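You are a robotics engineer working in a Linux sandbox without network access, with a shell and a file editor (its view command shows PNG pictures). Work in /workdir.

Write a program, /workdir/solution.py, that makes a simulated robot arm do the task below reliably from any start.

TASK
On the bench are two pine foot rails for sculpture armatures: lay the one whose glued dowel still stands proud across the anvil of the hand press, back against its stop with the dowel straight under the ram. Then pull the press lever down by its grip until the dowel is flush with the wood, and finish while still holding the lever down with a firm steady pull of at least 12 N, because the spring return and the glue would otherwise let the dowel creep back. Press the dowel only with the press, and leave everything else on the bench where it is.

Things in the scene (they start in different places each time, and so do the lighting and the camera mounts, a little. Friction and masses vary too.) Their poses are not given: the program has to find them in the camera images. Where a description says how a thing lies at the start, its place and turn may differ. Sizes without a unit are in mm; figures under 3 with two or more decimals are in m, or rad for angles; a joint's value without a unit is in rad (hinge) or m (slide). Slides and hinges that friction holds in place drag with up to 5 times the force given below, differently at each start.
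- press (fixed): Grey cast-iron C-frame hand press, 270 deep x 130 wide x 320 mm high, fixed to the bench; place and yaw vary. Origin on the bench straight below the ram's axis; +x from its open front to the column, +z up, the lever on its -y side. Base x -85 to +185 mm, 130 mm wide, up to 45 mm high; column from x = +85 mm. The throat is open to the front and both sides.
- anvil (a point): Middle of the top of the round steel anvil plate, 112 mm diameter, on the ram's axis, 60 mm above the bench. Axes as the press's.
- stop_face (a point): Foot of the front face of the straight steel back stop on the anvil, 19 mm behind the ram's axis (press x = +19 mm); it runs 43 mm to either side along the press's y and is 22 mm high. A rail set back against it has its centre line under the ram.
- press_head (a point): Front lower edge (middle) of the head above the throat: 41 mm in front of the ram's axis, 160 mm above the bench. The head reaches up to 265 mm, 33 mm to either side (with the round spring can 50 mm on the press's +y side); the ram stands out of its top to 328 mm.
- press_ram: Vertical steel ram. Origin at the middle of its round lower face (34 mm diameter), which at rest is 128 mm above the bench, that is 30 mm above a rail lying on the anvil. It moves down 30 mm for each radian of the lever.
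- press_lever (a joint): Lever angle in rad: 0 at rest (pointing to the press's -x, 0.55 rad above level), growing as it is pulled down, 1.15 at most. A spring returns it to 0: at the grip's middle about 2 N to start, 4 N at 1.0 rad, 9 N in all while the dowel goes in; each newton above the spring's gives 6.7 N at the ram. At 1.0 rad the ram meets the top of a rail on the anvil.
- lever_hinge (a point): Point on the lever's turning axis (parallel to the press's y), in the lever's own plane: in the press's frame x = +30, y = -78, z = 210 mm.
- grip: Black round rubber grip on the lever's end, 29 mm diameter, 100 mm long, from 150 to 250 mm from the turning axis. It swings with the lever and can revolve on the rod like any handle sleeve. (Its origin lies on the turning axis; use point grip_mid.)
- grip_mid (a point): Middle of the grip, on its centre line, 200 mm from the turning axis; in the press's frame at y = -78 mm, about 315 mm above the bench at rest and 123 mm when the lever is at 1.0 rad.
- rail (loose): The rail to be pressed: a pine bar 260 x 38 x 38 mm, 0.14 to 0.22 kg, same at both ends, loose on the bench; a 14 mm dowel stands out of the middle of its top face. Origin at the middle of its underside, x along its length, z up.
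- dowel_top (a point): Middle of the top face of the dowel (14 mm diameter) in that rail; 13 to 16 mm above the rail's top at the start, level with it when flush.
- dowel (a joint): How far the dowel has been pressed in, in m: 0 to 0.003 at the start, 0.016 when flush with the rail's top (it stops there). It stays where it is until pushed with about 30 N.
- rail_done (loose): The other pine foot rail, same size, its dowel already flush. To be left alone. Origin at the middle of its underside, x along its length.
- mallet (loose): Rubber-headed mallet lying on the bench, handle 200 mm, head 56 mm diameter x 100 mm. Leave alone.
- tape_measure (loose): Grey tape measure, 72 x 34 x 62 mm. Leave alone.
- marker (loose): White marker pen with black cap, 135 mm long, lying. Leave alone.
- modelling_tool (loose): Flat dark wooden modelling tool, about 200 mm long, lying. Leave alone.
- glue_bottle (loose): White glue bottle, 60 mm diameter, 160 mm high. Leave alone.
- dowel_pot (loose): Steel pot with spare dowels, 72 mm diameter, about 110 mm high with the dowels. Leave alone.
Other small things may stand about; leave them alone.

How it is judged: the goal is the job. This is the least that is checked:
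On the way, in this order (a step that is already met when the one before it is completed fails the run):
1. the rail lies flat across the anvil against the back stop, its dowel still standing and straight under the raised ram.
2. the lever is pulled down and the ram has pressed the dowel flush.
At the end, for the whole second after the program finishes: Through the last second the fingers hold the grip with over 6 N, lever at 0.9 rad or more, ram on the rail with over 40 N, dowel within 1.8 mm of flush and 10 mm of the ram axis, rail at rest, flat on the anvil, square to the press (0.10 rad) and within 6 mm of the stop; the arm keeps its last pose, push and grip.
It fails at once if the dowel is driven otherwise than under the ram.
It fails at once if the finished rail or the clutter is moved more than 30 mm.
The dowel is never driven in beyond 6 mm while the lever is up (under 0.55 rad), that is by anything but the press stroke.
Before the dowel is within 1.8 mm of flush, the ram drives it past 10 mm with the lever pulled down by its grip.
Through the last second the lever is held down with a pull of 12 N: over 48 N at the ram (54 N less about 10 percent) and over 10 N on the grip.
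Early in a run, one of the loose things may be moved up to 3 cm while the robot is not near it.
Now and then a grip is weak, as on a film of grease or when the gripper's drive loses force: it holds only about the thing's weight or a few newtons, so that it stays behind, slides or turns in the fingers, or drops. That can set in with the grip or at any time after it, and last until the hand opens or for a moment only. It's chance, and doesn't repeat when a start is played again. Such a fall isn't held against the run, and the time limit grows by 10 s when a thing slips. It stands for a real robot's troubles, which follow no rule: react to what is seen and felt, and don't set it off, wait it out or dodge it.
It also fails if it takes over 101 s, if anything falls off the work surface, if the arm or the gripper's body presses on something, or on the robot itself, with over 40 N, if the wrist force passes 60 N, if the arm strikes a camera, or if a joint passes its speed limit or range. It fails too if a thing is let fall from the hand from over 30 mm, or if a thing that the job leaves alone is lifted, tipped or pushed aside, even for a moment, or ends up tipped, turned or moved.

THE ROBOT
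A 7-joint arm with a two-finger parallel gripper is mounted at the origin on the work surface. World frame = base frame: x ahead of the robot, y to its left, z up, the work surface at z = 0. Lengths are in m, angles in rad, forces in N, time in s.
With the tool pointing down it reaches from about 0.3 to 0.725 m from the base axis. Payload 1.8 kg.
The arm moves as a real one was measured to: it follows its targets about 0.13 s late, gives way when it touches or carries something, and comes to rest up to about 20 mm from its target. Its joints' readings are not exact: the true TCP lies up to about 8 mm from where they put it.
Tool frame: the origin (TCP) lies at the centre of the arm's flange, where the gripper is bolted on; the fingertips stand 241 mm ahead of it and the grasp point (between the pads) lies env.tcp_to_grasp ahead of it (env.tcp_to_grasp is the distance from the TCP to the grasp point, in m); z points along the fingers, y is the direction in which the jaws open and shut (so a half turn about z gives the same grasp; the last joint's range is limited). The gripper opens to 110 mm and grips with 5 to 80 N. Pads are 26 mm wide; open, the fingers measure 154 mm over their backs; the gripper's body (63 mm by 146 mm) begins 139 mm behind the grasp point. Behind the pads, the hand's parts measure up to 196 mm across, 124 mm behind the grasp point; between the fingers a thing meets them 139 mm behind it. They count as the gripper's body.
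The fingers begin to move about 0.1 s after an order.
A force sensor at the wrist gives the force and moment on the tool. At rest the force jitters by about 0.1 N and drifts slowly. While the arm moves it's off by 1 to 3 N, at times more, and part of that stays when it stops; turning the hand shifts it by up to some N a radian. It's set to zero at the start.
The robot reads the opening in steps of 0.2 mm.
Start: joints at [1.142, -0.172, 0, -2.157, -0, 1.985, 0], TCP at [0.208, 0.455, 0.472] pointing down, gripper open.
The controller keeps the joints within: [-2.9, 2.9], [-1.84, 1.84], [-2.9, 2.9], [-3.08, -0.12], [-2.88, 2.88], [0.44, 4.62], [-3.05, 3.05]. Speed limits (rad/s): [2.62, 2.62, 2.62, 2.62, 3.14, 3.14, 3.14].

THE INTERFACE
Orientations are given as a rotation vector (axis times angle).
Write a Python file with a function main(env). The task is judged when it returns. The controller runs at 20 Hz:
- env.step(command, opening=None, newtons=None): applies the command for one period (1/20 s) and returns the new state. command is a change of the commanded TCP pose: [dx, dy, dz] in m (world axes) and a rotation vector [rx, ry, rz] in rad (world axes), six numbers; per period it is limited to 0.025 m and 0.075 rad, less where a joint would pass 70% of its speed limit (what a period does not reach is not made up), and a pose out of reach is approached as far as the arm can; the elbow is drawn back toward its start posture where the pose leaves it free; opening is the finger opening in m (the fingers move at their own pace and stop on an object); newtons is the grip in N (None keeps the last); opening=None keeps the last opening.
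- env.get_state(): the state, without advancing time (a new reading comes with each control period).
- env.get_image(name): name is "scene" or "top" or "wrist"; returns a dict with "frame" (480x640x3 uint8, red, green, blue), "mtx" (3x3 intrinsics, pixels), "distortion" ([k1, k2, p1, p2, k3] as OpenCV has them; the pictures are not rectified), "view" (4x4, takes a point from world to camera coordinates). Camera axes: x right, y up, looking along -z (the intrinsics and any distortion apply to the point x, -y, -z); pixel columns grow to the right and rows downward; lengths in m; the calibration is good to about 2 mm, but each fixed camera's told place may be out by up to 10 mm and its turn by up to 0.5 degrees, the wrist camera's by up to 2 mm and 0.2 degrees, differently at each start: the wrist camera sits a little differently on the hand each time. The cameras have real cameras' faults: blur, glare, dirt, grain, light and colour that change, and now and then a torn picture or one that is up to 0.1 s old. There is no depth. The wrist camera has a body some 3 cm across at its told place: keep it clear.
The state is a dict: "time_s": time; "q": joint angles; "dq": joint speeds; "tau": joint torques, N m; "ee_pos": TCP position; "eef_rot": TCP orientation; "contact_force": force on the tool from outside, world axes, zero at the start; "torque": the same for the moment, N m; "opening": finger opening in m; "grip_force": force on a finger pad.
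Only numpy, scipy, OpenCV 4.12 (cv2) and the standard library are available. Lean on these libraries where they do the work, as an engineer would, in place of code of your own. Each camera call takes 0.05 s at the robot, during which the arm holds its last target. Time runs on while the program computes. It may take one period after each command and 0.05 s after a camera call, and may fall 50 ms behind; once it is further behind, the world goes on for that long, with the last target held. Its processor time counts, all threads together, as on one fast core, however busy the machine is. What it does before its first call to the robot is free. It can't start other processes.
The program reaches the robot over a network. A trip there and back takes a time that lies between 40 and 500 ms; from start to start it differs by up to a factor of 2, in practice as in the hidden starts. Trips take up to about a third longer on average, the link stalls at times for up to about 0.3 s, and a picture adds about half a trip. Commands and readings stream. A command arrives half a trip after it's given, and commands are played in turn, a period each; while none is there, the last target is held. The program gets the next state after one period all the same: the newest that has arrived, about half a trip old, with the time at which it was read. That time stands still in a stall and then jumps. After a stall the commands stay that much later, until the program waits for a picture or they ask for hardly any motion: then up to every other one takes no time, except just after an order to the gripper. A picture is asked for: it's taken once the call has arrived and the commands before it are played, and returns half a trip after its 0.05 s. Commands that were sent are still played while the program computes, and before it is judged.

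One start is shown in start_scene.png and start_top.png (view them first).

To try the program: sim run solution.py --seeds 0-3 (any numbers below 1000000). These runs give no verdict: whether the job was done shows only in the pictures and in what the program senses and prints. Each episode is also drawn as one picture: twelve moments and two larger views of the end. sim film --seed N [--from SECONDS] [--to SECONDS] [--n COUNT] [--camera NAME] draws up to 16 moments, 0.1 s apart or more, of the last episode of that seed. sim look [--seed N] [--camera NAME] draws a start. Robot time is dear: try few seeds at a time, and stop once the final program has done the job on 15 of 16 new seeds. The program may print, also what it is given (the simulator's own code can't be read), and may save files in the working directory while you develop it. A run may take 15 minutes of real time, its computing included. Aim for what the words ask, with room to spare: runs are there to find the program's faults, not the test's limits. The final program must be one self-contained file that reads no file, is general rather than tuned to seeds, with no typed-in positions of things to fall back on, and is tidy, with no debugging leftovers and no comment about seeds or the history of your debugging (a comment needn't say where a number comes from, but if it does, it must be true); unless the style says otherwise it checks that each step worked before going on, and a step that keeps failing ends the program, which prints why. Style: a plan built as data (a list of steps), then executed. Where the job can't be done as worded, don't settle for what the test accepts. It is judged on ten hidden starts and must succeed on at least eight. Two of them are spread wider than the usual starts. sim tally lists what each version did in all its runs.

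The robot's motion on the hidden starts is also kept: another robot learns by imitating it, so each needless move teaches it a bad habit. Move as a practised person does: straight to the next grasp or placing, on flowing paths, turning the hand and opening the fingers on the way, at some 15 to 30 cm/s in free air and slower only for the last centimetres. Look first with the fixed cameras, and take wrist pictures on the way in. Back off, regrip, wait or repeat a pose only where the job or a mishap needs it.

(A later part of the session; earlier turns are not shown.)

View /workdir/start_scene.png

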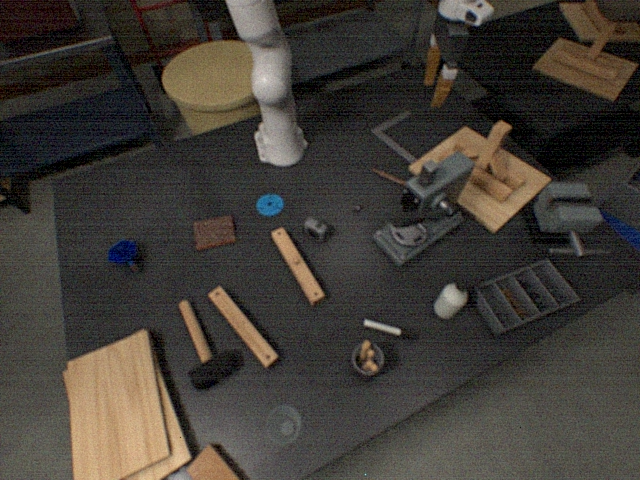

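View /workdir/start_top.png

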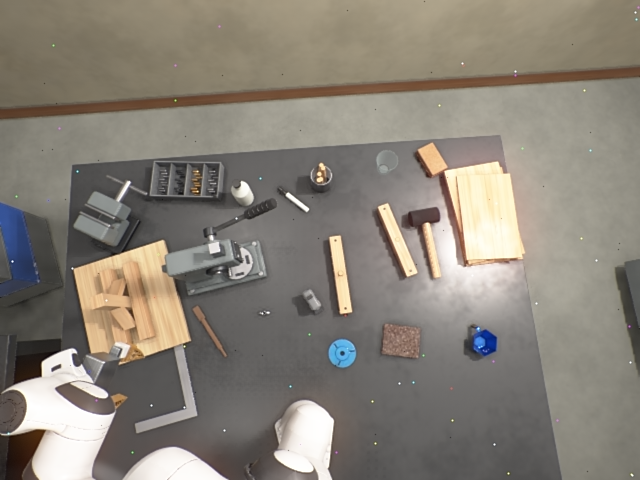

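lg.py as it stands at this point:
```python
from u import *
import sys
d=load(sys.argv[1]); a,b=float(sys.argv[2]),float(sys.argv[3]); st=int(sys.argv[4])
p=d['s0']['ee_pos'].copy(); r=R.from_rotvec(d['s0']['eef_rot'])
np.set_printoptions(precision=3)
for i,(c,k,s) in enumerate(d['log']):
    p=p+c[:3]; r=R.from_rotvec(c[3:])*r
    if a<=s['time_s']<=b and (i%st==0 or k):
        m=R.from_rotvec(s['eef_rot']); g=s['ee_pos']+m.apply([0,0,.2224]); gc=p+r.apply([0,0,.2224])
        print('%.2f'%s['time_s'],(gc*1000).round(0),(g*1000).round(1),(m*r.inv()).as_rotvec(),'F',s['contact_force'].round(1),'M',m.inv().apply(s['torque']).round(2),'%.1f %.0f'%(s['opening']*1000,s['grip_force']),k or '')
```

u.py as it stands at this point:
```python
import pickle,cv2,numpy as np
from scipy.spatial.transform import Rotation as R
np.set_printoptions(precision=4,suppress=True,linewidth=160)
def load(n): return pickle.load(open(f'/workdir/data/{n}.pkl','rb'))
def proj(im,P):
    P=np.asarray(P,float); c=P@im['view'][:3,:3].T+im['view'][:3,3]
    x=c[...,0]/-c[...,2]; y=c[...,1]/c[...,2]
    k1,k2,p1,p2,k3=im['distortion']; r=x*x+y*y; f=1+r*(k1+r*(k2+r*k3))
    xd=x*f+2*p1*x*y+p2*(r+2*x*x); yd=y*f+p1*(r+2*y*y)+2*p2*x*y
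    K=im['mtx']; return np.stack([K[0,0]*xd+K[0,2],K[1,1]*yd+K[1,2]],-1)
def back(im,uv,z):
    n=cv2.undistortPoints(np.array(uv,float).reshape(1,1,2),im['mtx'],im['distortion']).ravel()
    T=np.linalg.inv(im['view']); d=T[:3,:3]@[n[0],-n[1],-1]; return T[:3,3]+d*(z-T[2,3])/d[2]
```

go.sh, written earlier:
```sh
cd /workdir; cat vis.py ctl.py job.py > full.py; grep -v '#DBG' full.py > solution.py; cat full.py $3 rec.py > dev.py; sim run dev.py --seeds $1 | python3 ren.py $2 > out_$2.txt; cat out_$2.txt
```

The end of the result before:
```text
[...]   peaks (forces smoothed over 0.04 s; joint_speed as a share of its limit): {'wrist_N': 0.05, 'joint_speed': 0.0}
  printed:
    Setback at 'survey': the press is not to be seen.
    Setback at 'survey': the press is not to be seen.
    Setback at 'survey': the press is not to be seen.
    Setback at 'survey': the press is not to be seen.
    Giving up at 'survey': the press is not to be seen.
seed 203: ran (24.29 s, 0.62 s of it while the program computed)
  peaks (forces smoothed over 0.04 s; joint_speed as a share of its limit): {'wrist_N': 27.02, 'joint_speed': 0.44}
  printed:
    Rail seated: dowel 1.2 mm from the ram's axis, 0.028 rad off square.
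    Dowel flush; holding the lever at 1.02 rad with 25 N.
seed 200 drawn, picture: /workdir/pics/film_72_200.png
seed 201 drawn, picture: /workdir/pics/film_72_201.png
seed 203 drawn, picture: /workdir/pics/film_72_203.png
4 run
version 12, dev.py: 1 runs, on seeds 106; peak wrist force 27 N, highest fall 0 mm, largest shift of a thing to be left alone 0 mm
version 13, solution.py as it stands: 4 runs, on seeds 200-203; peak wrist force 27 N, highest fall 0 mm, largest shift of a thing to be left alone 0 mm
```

```bash
cd /workdir && sim look --seed 202 --camera top; sim look --seed 202 --camera scene; sim film --seed 201 --from 5 --to 10 --n 16; sim film --seed 201 --from 5 --to 10 --n 16 --camera wrist; cat grab.py; cat ren.py
```

```text
picture: /workdir/pics/look_6.png
picture: /workdir/pics/look_7.png
picture: /workdir/pics/part_26_201.png
picture: /workdir/pics/part_27_201.png
import pickle, os
def main(env):
    d={'state':env.get_state()}
    for n in ['top','scene']:
        d.setdefault(n,[]).append(env.get_image(n))
    fn='/workdir/data/g%d.pkl'%os.getpid()
    pickle.dump(d,open(fn,'wb'))
    print(fn)
import sys,re,os
pre=sys.argv[1]
for l in sys.stdin:
    m=re.match(r'seed (\d+):',l)
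    if m: s=m.group(1)
    m=re.search(r'(/workdir/data/g\d+.pkl)',l)
    if m: os.rename(m.group(1),'/workdir/data/%s%s.pkl'%(pre,s))
    else: print(l,end='')
```

View /workdir/pics/look_6.png

View /workdir/pics/look_7.png

View /workdir/pics/part_26_201.png

View /workdir/pics/part_27_201.png

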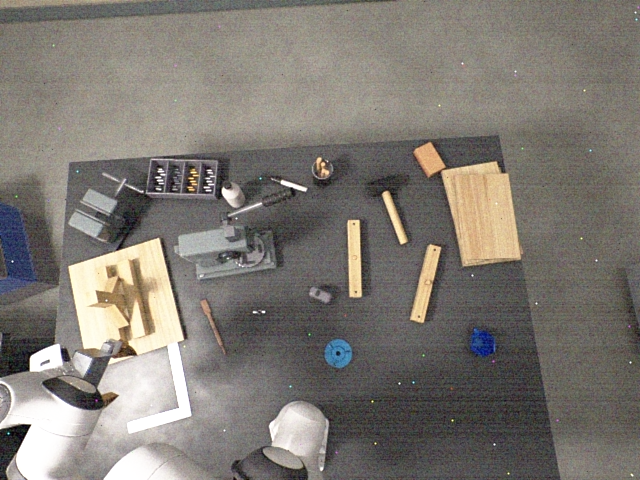

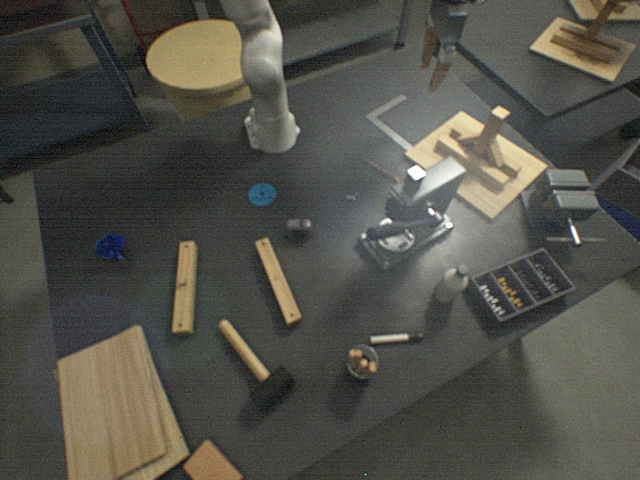

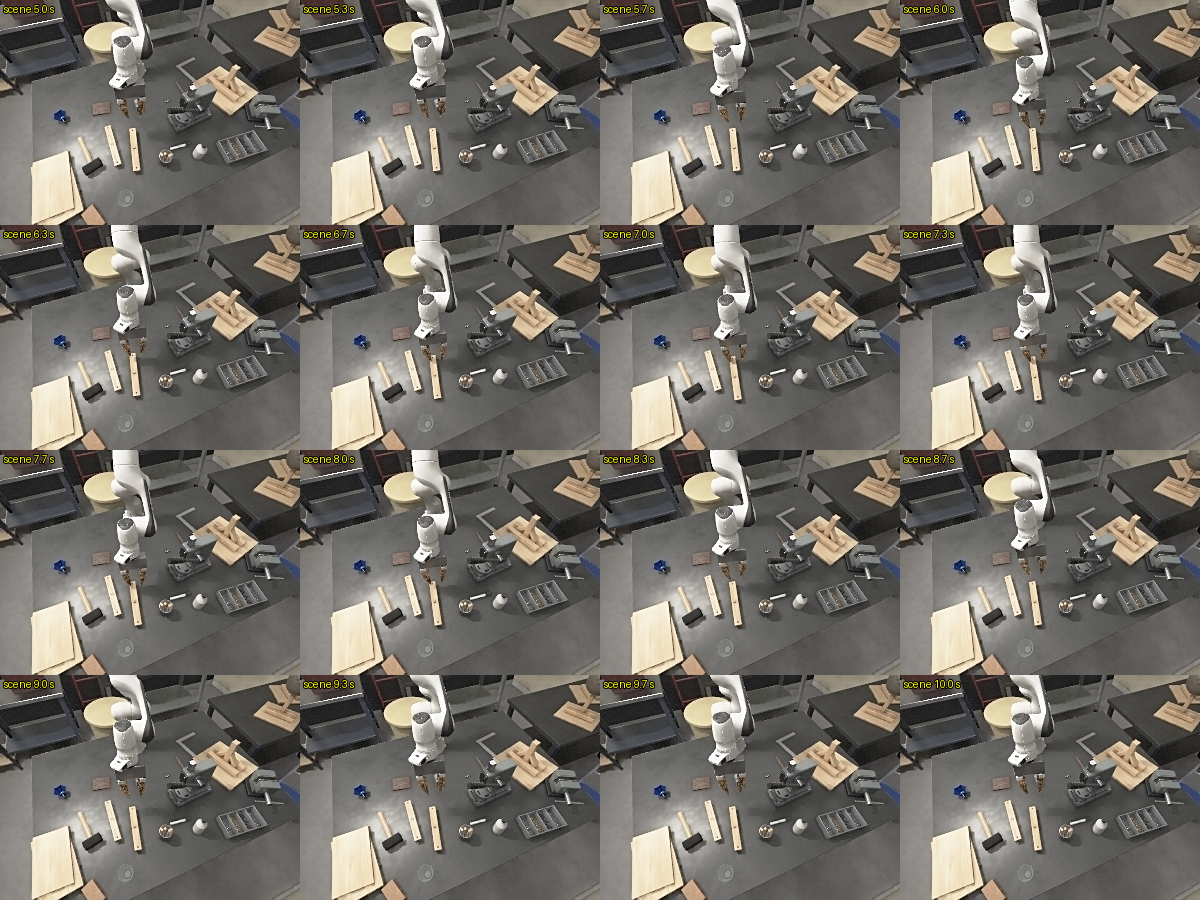

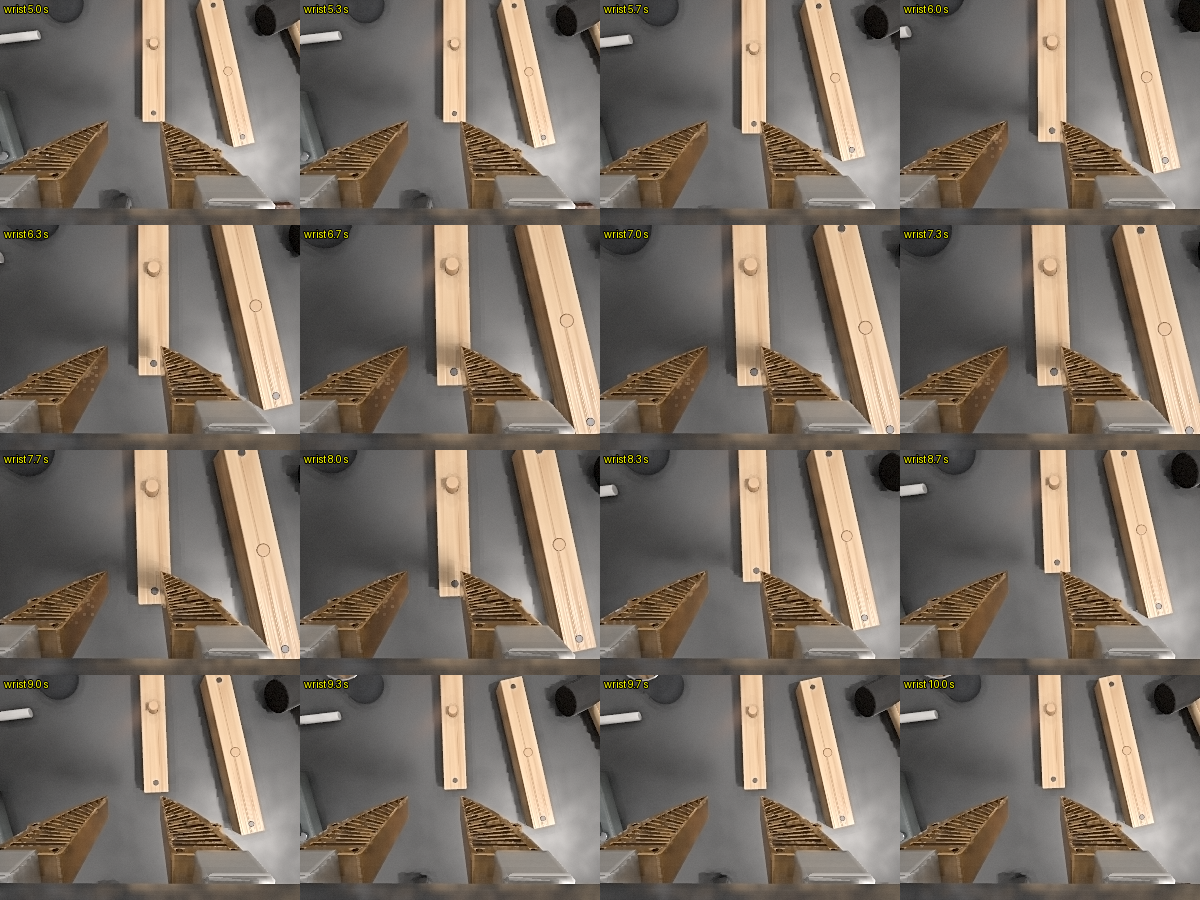

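```bash
cd /workdir && bash go.sh 201-202 i; python3 lg.py i201 3.5 9 2
```

```text
seed 201: ran (27.51 s, 0.72 s of it while the program computed)
  peaks (forces smoothed over 0.04 s; joint_speed as a share of its limit): {'wrist_N': 23.49, 'joint_speed': 0.49}
  printed:
    0.0 survey
    0.0 find clutter
      tape [ 0.3232 -0.0909] 0.811572790145874
    0.0 reach rail
    4.9 locate rail
        the rail is not where it was seen 1.0
      rail [ 0.0077 -0.0023  0.0022] 0.0006918741424811086
    5.2 locate others
    5.2 check dowel
      flushness 0.10046197
    5.2 choose grasp
      grasp [0] 0.12279321372230892 0.005
      finger room 0.08236721073610732
    5.2 grasp rail
    Setback at 'grasp rail': the hand met something on its way.
    8.2 reach rail
    9.1 locate rail
        the rail is not where it was seen 1.0
      rail [ 0.0155 -0.0197  0.0012] 0.034412026087477746
    9.6 locate others
    9.6 check dowel
      flushness 0.08428146
    9.6 choose grasp
      grasp [0] 0.1333891915146808 0.005
      finger room 0.05826294823187558
    9.6 grasp rail
      grasp err [-0.001   0.0004 -0.005 ] [-0.0033  0.0047 -0.0024] [ 1.2975 -0.0487  0.5331]
    11.9 carry rail
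      minload 0.14254960118076318
    14.4 check hold
      held [-0.0975  0.      0.0329] [-0.0002  0.0001 -0.0021] [-0.      0.0062  0.0018]
        the rail has slipped in the fingers 1.0
    14.7 locate anvil
        the anvil is not to be seen 1.0
      anvil [-0.0015 -0.0052  0.003 ] [ 0.     -0.      0.0006]
    14.7 seat rail
      at [-0.0023 -0.0178  0.0045] [ 1.0776 -0.7258 -1.3915] -0.038458542040308866
      seat [-0.0015  0.0002 -0.0008] [ 0.811  -1.3041 -1.4426] 1.707468531598821 [-0.3426 -0.0063 -0.2065] [-0.0027  0.0013 -0.0034]
    17.3 release rail
        the rail is not to be seen on the anvil 1.0
      placed [-0.0017  0.0005 -0.0018] -0.005904833557859457
    18.1 check seat
    Rail seated: dowel 1.8 mm from the ram's axis, 0.006 rad off square.
    18.1 reach grip
      grip err 0 [ 0.0008 -0.0079  0.0024] [-0.0139  0.0049  0.0034] [ 0.9088 -1.6725 -0.3275]
    21.8 take grip
    22.4 pull lever
      pulls 6.552920793522346 1.2202408615892057
    25.2 hold lever
    Dowel flush; holding the lever at 1.01 rad with 23 N.
seed 202: ran (6.58 s, 1.48 s of it while the program computed)
  peaks (forces smoothed over 0.04 s; joint_speed as a share of its limit): {'wrist_N': 0.05, 'joint_speed': 0.0}
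  printed:
    0.0 survey
    Setback at 'survey': the press is not to be seen.
    0.0 survey
    Setback at 'survey': the press is not to be seen.
    0.0 survey
    Setback at 'survey': the press is not to be seen.
    0.0 survey
    Setback at 'survey': the press is not to be seen.
    0.0 survey
    Giving up at 'survey': the press is not to be seen.
seed 201 drawn, picture: /workdir/pics/film_74_201.png
2 run
3.55 [406.  11. 206.] [374.6  85.3 210.9] [-0.01   0.049  0.156] F [-0.2  0.7 -0.7] M [ 0.1  -0.24  0.01] 58.1 0 
3.64 [416. -12. 203.] [382.6  65.3 210. ] [-0.007  0.045  0.157] F [-1.   2.   0.5] M [ 0.09 -0.28  0.02] 58.1 0 
3.75 [426. -34. 201.] [391.6  41.9 209.8] [0.    0.036 0.152] F [ 1.8 -0.8 -0.1] M [ 0.09 -0.33  0.01] 58.1 0 
3.82 [436. -56. 198.] [397.1  27.6 209.6] [0.003 0.033 0.169] F [ 2.2  0.8 -0.3] M [ 0.06 -0.35  0.01] 58.1 0 
3.95 [446. -79. 196.] [407.7  -0.4 206.4] [0.011 0.021 0.153] F [ 3.  -0.9 -1.2] M [ 0.07 -0.41  0.03] 58.1 0 
4.05 [456. -99. 194.] [415.7 -21.6 203. ] [0.013 0.017 0.15 ] F [-0.  -0.3  0.2] M [ 0.06 -0.44  0.03] 58.1 0 
4.13 [ 464. -117.  192.] [423.3 -39.9 200.6] [0.012 0.014 0.15 ] F [-0.1  0.3  0.4] M [ 0.07 -0.48  0.03] 58.1 0 
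4.20 [ 471. -132.  190.] [429.8 -55.1 198.9] [0.008 0.013 0.151] F [0.6 0.4 0.3] M [ 0.06 -0.47  0.03] 58.1 0 
4.34 [ 477. -145.  189.] [443.7 -87.7 195.8] [-0.001  0.008  0.114] F [-0.1  0.1 -0.1] M [ 0.02 -0.44  0.02] 58.1 0 
4.41 [ 481. -154.  188.] [ 449.6 -101.7  194.3] [-0.007  0.008  0.108] F [ 0.5 -0.1 -0.6] M [-0.   -0.46  0.02] 58.1 0 
4.53 [ 485. -161.  187.] [ 459.5 -123.2  191.4] [-0.008  0.007  0.077] F [ 1.2 -0.5 -0. ] M [-0.   -0.44  0.04] 58.1 0 
4.65 [ 487. -164.  187.] [ 467.2 -138.6  189. ] [-0.008  0.006  0.051] F [0.1 0.4 1. ] M [ 0.02 -0.45  0.02] 58.1 0 
4.72 [ 489. -165.  186.] [ 470.9 -145.6  187.8] [-0.008  0.005  0.037] F [ 1.5 -0.5 -0. ] M [ 0.03 -0.44  0.03] 58.1 0 
4.85 [ 490. -165.  186.] [ 476.5 -156.5  185.7] [-0.007  0.004  0.012] F [ 1.  -0.4 -0.3] M [ 0.03 -0.44  0.04] 58.1 0 
5.25 [ 491. -165.  185.] [ 484.2 -163.5  184.4] [-0.006  0.007 -0.004] F [0.9 0.1 0.5] M [ 0.07 -0.47  0.03] 58.1 0 {'opening': 0.058}
5.37 [ 494. -167.  178.] [ 484.7 -163.   184.5] [-0.007  0.009 -0.001] F [ 0.8 -0.2  0.4] M [ 0.1  -0.48  0.03] 58.1 0 
5.47 [ 499. -169.  165.] [ 484.7 -162.8  184.5] [-0.007  0.01  -0.   ] F [1.  0.  0.5] M [ 0.05 -0.49  0.02] 58.1 0 
5.55 [ 504. -172.  149.] [ 485.3 -162.9  184. ] [-0.006  0.01   0.001] F [ 0.6 -0.1  0.7] M [ 0.08 -0.51  0.02] 58.1 0 
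5.67 [ 509. -174.  134.] [ 487.9 -163.9  181. ] [-0.003  0.005  0.   ] F [ 1.1 -0.2  1.6] M [ 0.05 -0.52  0.03] 58.1 0 
5.69 [ 513. -175.  118.] [ 488.9 -164.2  179.7] [-0.001  0.001  0.   ] F [1.2 0.3 1.5] M [ 0.04 -0.51  0.03] 58.1 0 
5.69 [ 517. -177.  102.] [ 488.9 -164.2  179.7] [0. 0. 0.] F [1.2 0.3 1.5] M [ 0.04 -0.51  0.03] 58.1 0 
5.96 [ 522. -179.   86.] [ 501.2 -169.9  146.1] [ 0.002 -0.004 -0.001] F [ 2.  -0.1  0.2] M [ 0.04 -0.45  0.05] 58.1 0 
6.05 [ 525. -179.   71.] [ 501.8 -171.4  133.5] [-0.001  0.005 -0.003] F [ 0.4  0.2 -0.3] M [ 0.02 -0.51  0.03] 58.1 0 
6.17 [ 529. -180.   60.] [ 504.  -171.6  123. ] [-0.001  0.008 -0.004] F [ 0.8 -0.1  0.8] M [ 0.06 -0.49  0.03] 58.1 0 
6.27 [ 531. -180.   52.] [ 507.4 -171.8  113.8] [ 0.002  0.004 -0.004] F [0.4 0.3 1.6] M [ 0.05 -0.48  0.06] 58.1 0 
6.37 [ 533. -181.   45.] [ 510.8 -172.4  101.6] [ 0.004  0.001 -0.004] F [ 0.5 -1.1  1.2] M [ 0.05 -0.5   0.01] 58.1 0 
6.45 [ 535. -182.   40.] [ 513.6 -173.3   89.4] [ 0.005  0.    -0.004] F [ 1.5 -0.5  0.3] M [ 0.04 -0.47  0.02] 58.1 0 
6.57 [ 536. -182.   37.] [ 517.5 -174.5   71.8] [ 0.004  0.003 -0.003] F [ 0.8 -0.6 -0.7] M [ 0.06 -0.49  0.01] 58.1 0 
6.67 [ 538. -183.   34.] [ 520.7 -175.7   58.7] [ 0.001  0.007 -0.003] F [-4.8  2.1 16. ] M [-0.5  -1.38  0.03] 58.1 10 
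6.77 [ 537. -182.   38.] [ 530.5 -179.2   59.9] [-0.006 -0.01  -0.001] F [ 0.8 -0.3  5.7] M [-0.13 -0.25  0.01] 58.1 3 
6.83 [ 533. -181.   47.] [ 532.8 -179.9   59.3] [-0.005 -0.012 -0.001] F [-1.  -0.4 10. ] M [-0.26 -0.62  0.02] 58.1 5 
6.96 [ 529. -180.   58.] [ 536.1 -181.5   59. ] [-0.007 -0.018 -0.001] F [-1.2 -0.3 11.7] M [-0.33 -0.53  0.02] 58.1 6 
7.07 [ 526. -179.   66.] [ 538.2 -182.4   58.8] [-0.008 -0.022 -0.   ] F [-1.6 -0.3 13.3] M [-0.37 -0.53  0.02] 58.1 7 
7.13 [ 524. -178.   71.] [ 539.  -182.7   59. ] [-0.008 -0.024 -0.001] F [-1.2  0.2 12.4] M [-0.38 -0.52  0.02] 58.1 6 
7.27 [ 522. -177.   74.] [ 539.4 -183.    59.3] [-0.008 -0.025 -0.001] F [-1.2  0.4 10.8] M [-0.24 -0.6   0.02] 58.1 5 
7.32 [ 521. -177.   77.] [ 539.6 -183.    59.7] [-0.008 -0.026 -0.001] F [-0.5  0.   7.9] M [-0.27 -0.55  0.03] 58.1 4 
7.46 [ 521. -177.   79.] [ 538.4 -182.7   61.4] [-0.008 -0.022  0.003] F [ 1.4 -1.   1.9] M [ 0.02 -0.2  -0.01] 58.1 1 
7.55 [ 513. -174.   83.] [ 536.2 -181.6   62.1] [-0.009 -0.023  0.009] F [ 1.1 -0.1  0.8] M [ 0.05 -0.5   0.02] 58.1 0 
7.67 [ 507. -172.   95.] [ 533.5 -180.4   64. ] [-0.008 -0.018  0.014] F [ 1.4 -0.3 -0. ] M [ 0.05 -0.53  0.03] 58.1 0 
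7.74 [ 501. -170.  109.] [ 532.5 -179.8   65.8] [-0.007 -0.017  0.017] F [ 0.9 -0.3  0.2] M [ 0.05 -0.51  0.03] 58.1 0 
7.86 [ 497. -169.  120.] [ 531.4 -179.3   69. ] [-0.006 -0.017  0.019] F [ 0.7 -0.7 -0.1] M [ 0.04 -0.44  0.04] 58.1 0 
7.97 [ 493. -167.  127.] [ 528.  -178.1   71.3] [-0.004 -0.012  0.02 ] F [ 0.4 -1.  -0.2] M [ 0.06 -0.46  0.02] 58.1 0 
8.07 [ 491. -167.  132.] [ 522.9 -176.3   76. ] [-0.001 -0.002  0.019] F [ 0.5 -0.4 -1.3] M [ 0.05 -0.49  0.04] 58.1 0 
8.16 [ 490. -167.  135.] [ 518.2 -174.3   85. ] [0.003 0.006 0.018] F [ 0.6 -0.4 -0.3] M [ 0.08 -0.48  0.01] 58.1 0 
8.25 [ 490. -167.  137.] [ 514.1 -172.3   97.4] [0.007 0.01  0.016] F [ 1.4 -0.8  0.3] M [ 0.05 -0.44  0.04] 58.1 0 
8.28 [ 490. -167.  138.] [ 513.  -171.8  101. ] [0.009 0.011 0.015] F [ 1.5 -0.7  0.2] M [ 0.05 -0.44  0.03] 58.1 0 {'opening': 0.058}
8.36 [ 490. -167.  141.] [ 509.4 -170.2  112.4] [0.012 0.01  0.014] F [1.7 0.1 0.9] M [ 0.03 -0.43  0.03] 58.1 0 
8.42 [ 489. -168.  151.] [ 506.9 -169.2  119.2] [0.015 0.009 0.013] F [ 1.9 -0.8  1.4] M [ 0.04 -0.47  0.02] 58.1 0 
8.56 [ 488. -169.  165.] [ 502.3 -167.3  130.1] [0.018 0.002 0.012] F [ 1.3 -0.3  1.4] M [ 0.03 -0.49  0.02] 58.1 0 
8.65 [ 487. -170.  175.] [ 500.6 -166.7  132.9] [ 0.02  -0.003  0.011] F [0.7 0.  1. ] M [ 0.06 -0.5   0.04] 58.1 0 
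8.77 [ 487. -171.  182.] [ 499.3 -166.6  134. ] [ 0.021 -0.006  0.011] F [ 0.7 -0.4 -0.2] M [ 0.05 -0.49  0.02] 58.1 0 
8.86 [ 487. -171.  186.] [ 498.5 -166.8  136.1] [ 0.02  -0.007  0.012] F [ 0.8 -0.7 -0.1] M [ 0.05 -0.48  0.02] 58.1 0 
8.93 [ 488. -172.  187.] [ 497.1 -166.8  139.5] [ 0.02  -0.006  0.012] F [ 0.9 -0.6 -0.9] M [ 0.04 -0.5   0.05] 58.1 0
```

```bash
cd /workdir && sim film --seed 201 --from 4.1 --to 5.6 --n 16 --camera wrist; python3 - <<'E'
from u import *
from full import *
d=load('i201'); print([(p[0],p[2]['time_s']) for p in d['pics']])
W=[p[1] for p in d['pics'] if p[0]=='wrist']
for w in W[1:3]: print(inv(w['view'])[:3,3])
cv2.imwrite('z.png',np.hstack([w['frame'][:,:,::-1] for w in W[1:3]]))
E
```

View /workdir/z.png

View /workdir/pics/part_28_201.png

```text
picture: /workdir/pics/part_28_201.png
[('wrist', 0.1833), ('top', 0.4583), ('scene', 0.7), ('wrist', 5.2083), ('wrist', 9.55), ('wrist', 14.7167), ('wrist', 18.0583)]
[ 0.5024 -0.1878  0.3967]
[ 0.5114 -0.1924  0.3949]
```

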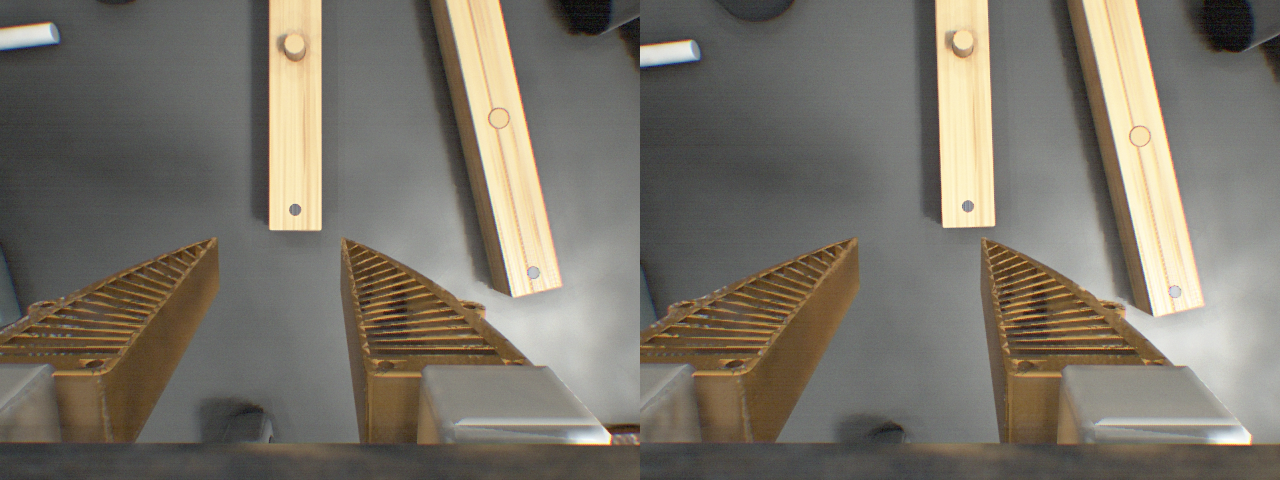

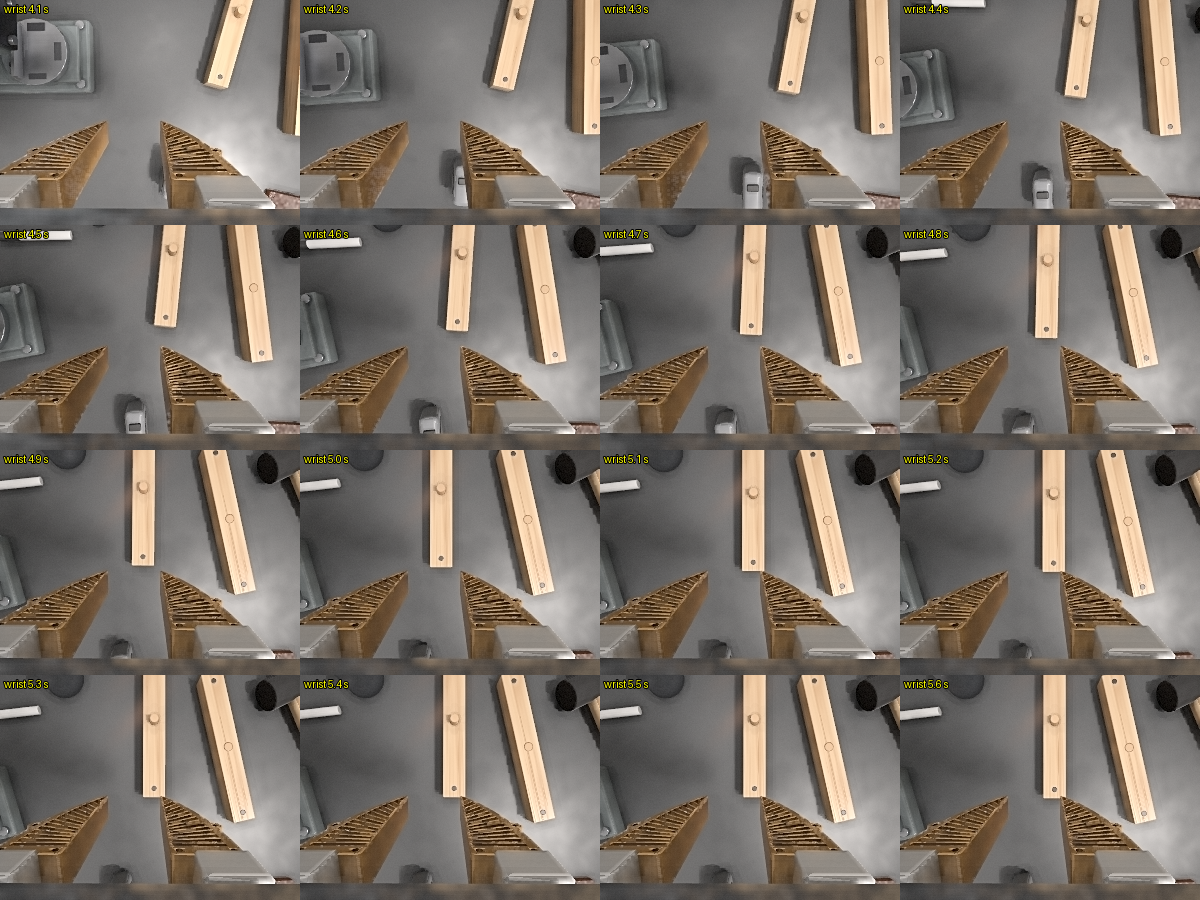

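```bash
cd /workdir && python3 - <<'E'
import subprocess,cv2,numpy as np
for s in (12,18,19,13,2,100,101,102,103,104,105,106,30,27,200,201,203):
    r=subprocess.run(f'sim film --seed {s} --from 0 --to 6 --n 16 --camera scene',shell=True,capture_output=True,text=True).stdout
    im=cv2.imread(r.split()[-1]).astype(int)
    F=[im[225*(k//4):225*(k//4+1),300*(k%4):300*(k%4+1)][135:185,70:170] for k in range(16)]
    d=[int((np.abs(a-b).sum(2)>150).sum()) for a,b in zip(F,F[1:])]
    print(s,' '.join('%4d'%x for x in d))
E
python3 - <<'E'
from u import *
from full import *
d=load('i202')
T=[p[1] for p in d['pics'] if p[0]=='top'];S=[p[1] for p in d['pics'] if p[0]=='scene']
for t,s in zip(T,S):
    G=[Picture(x,GREY) for x in (t,s)]
    print(find_on_bench(G,press_scores,span(np.pi/2,.9,.06))[0],[merged(r)[1] for r in find_on_bench([Picture(x,WOOD) for x in (t,s)],rail_scores,span(0,np.pi/2,.05),2)])
E
```

```text
12    0    0    0    0    0    0    0  145    0    0    0    0    0    0    0
18    0    0    0    0    0    0    0    0  338    0    1    2   30    0    0
19    0    0    0    0    0    0    0    0    0    0    0    0   16    0    0
13    0    0    0    0    0  414    0    0    0    0    0    4    0    0    0
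2    0    0    0    0    0    0  114    0    0    0    0    0    0    0    0
100    0    0    0    0    0    0    6   14    8    9   24  314    0    0    0
101    0    0    0    0    0    0    0    0    0    0    0   53    0    0    0
102    0    0    0    0    0    0    0   91    0    0    0    0    0    0    0
103    0    0    0    0    0   19   45   18   14   27    3    0    0    2    2
104    0    0    0    0    0    0    0    0    0    0    0  117    0    0    0
105    0    0    0    0    0    0    0  287    0    0    0    0    0    0    0
106    0    0    0    0    0    0    0    0    0   74    0    1    0    0    0
30    0    0    0    0    0    0    0    0    0    0  139    0    0    0    0
27    0    0    0    0    0  358    0    0    0    0    0    0    0    0    0
200    0    0    0    0    0    0    0    0    0  297  121    2    3    0    3
201    0    0    0    0    0    0    0    0    0    0    0    0  326    0    0
203    0    0    0    0    0    0    0    0   62    0    0   10   10    0    0
[(array([0.563 , 0.133 , 1.6608]), 0.3635932505130768), (array([0.561 , 0.127 , 1.6458]), 0.3197071850299835)] [np.float64(0.9517342150211334), np.float64(0.8860757052898407)]
[(array([0.563 , 0.133 , 1.6608]), 0.36326175928115845), (array([0.561 , 0.127 , 1.6458]), 0.3187270760536194)] [np.float64(0.9519332945346832), np.float64(0.8885039687156677)]
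[(array([0.563 , 0.133 , 1.6608]), 0.3587245047092438), (array([0.561 , 0.127 , 1.6758]), 0.32173460721969604)] [np.float64(0.9518441557884216), np.float64(0.8885283768177032)]
[(array([0.563 , 0.133 , 1.6608]), 0.362484335899353), (array([0.563 , 0.127 , 1.6458]), 0.3187466263771057)] [np.float64(0.9500740468502045), np.float64(0.885658323764801)]
[(array([0.563 , 0.133 , 1.6608]), 0.3699074983596802), (array([0.563 , 0.127 , 1.6458]), 0.31431588530540466)] [np.float64(0.9518884420394897), np.float64(0.8873580694198608)]
```

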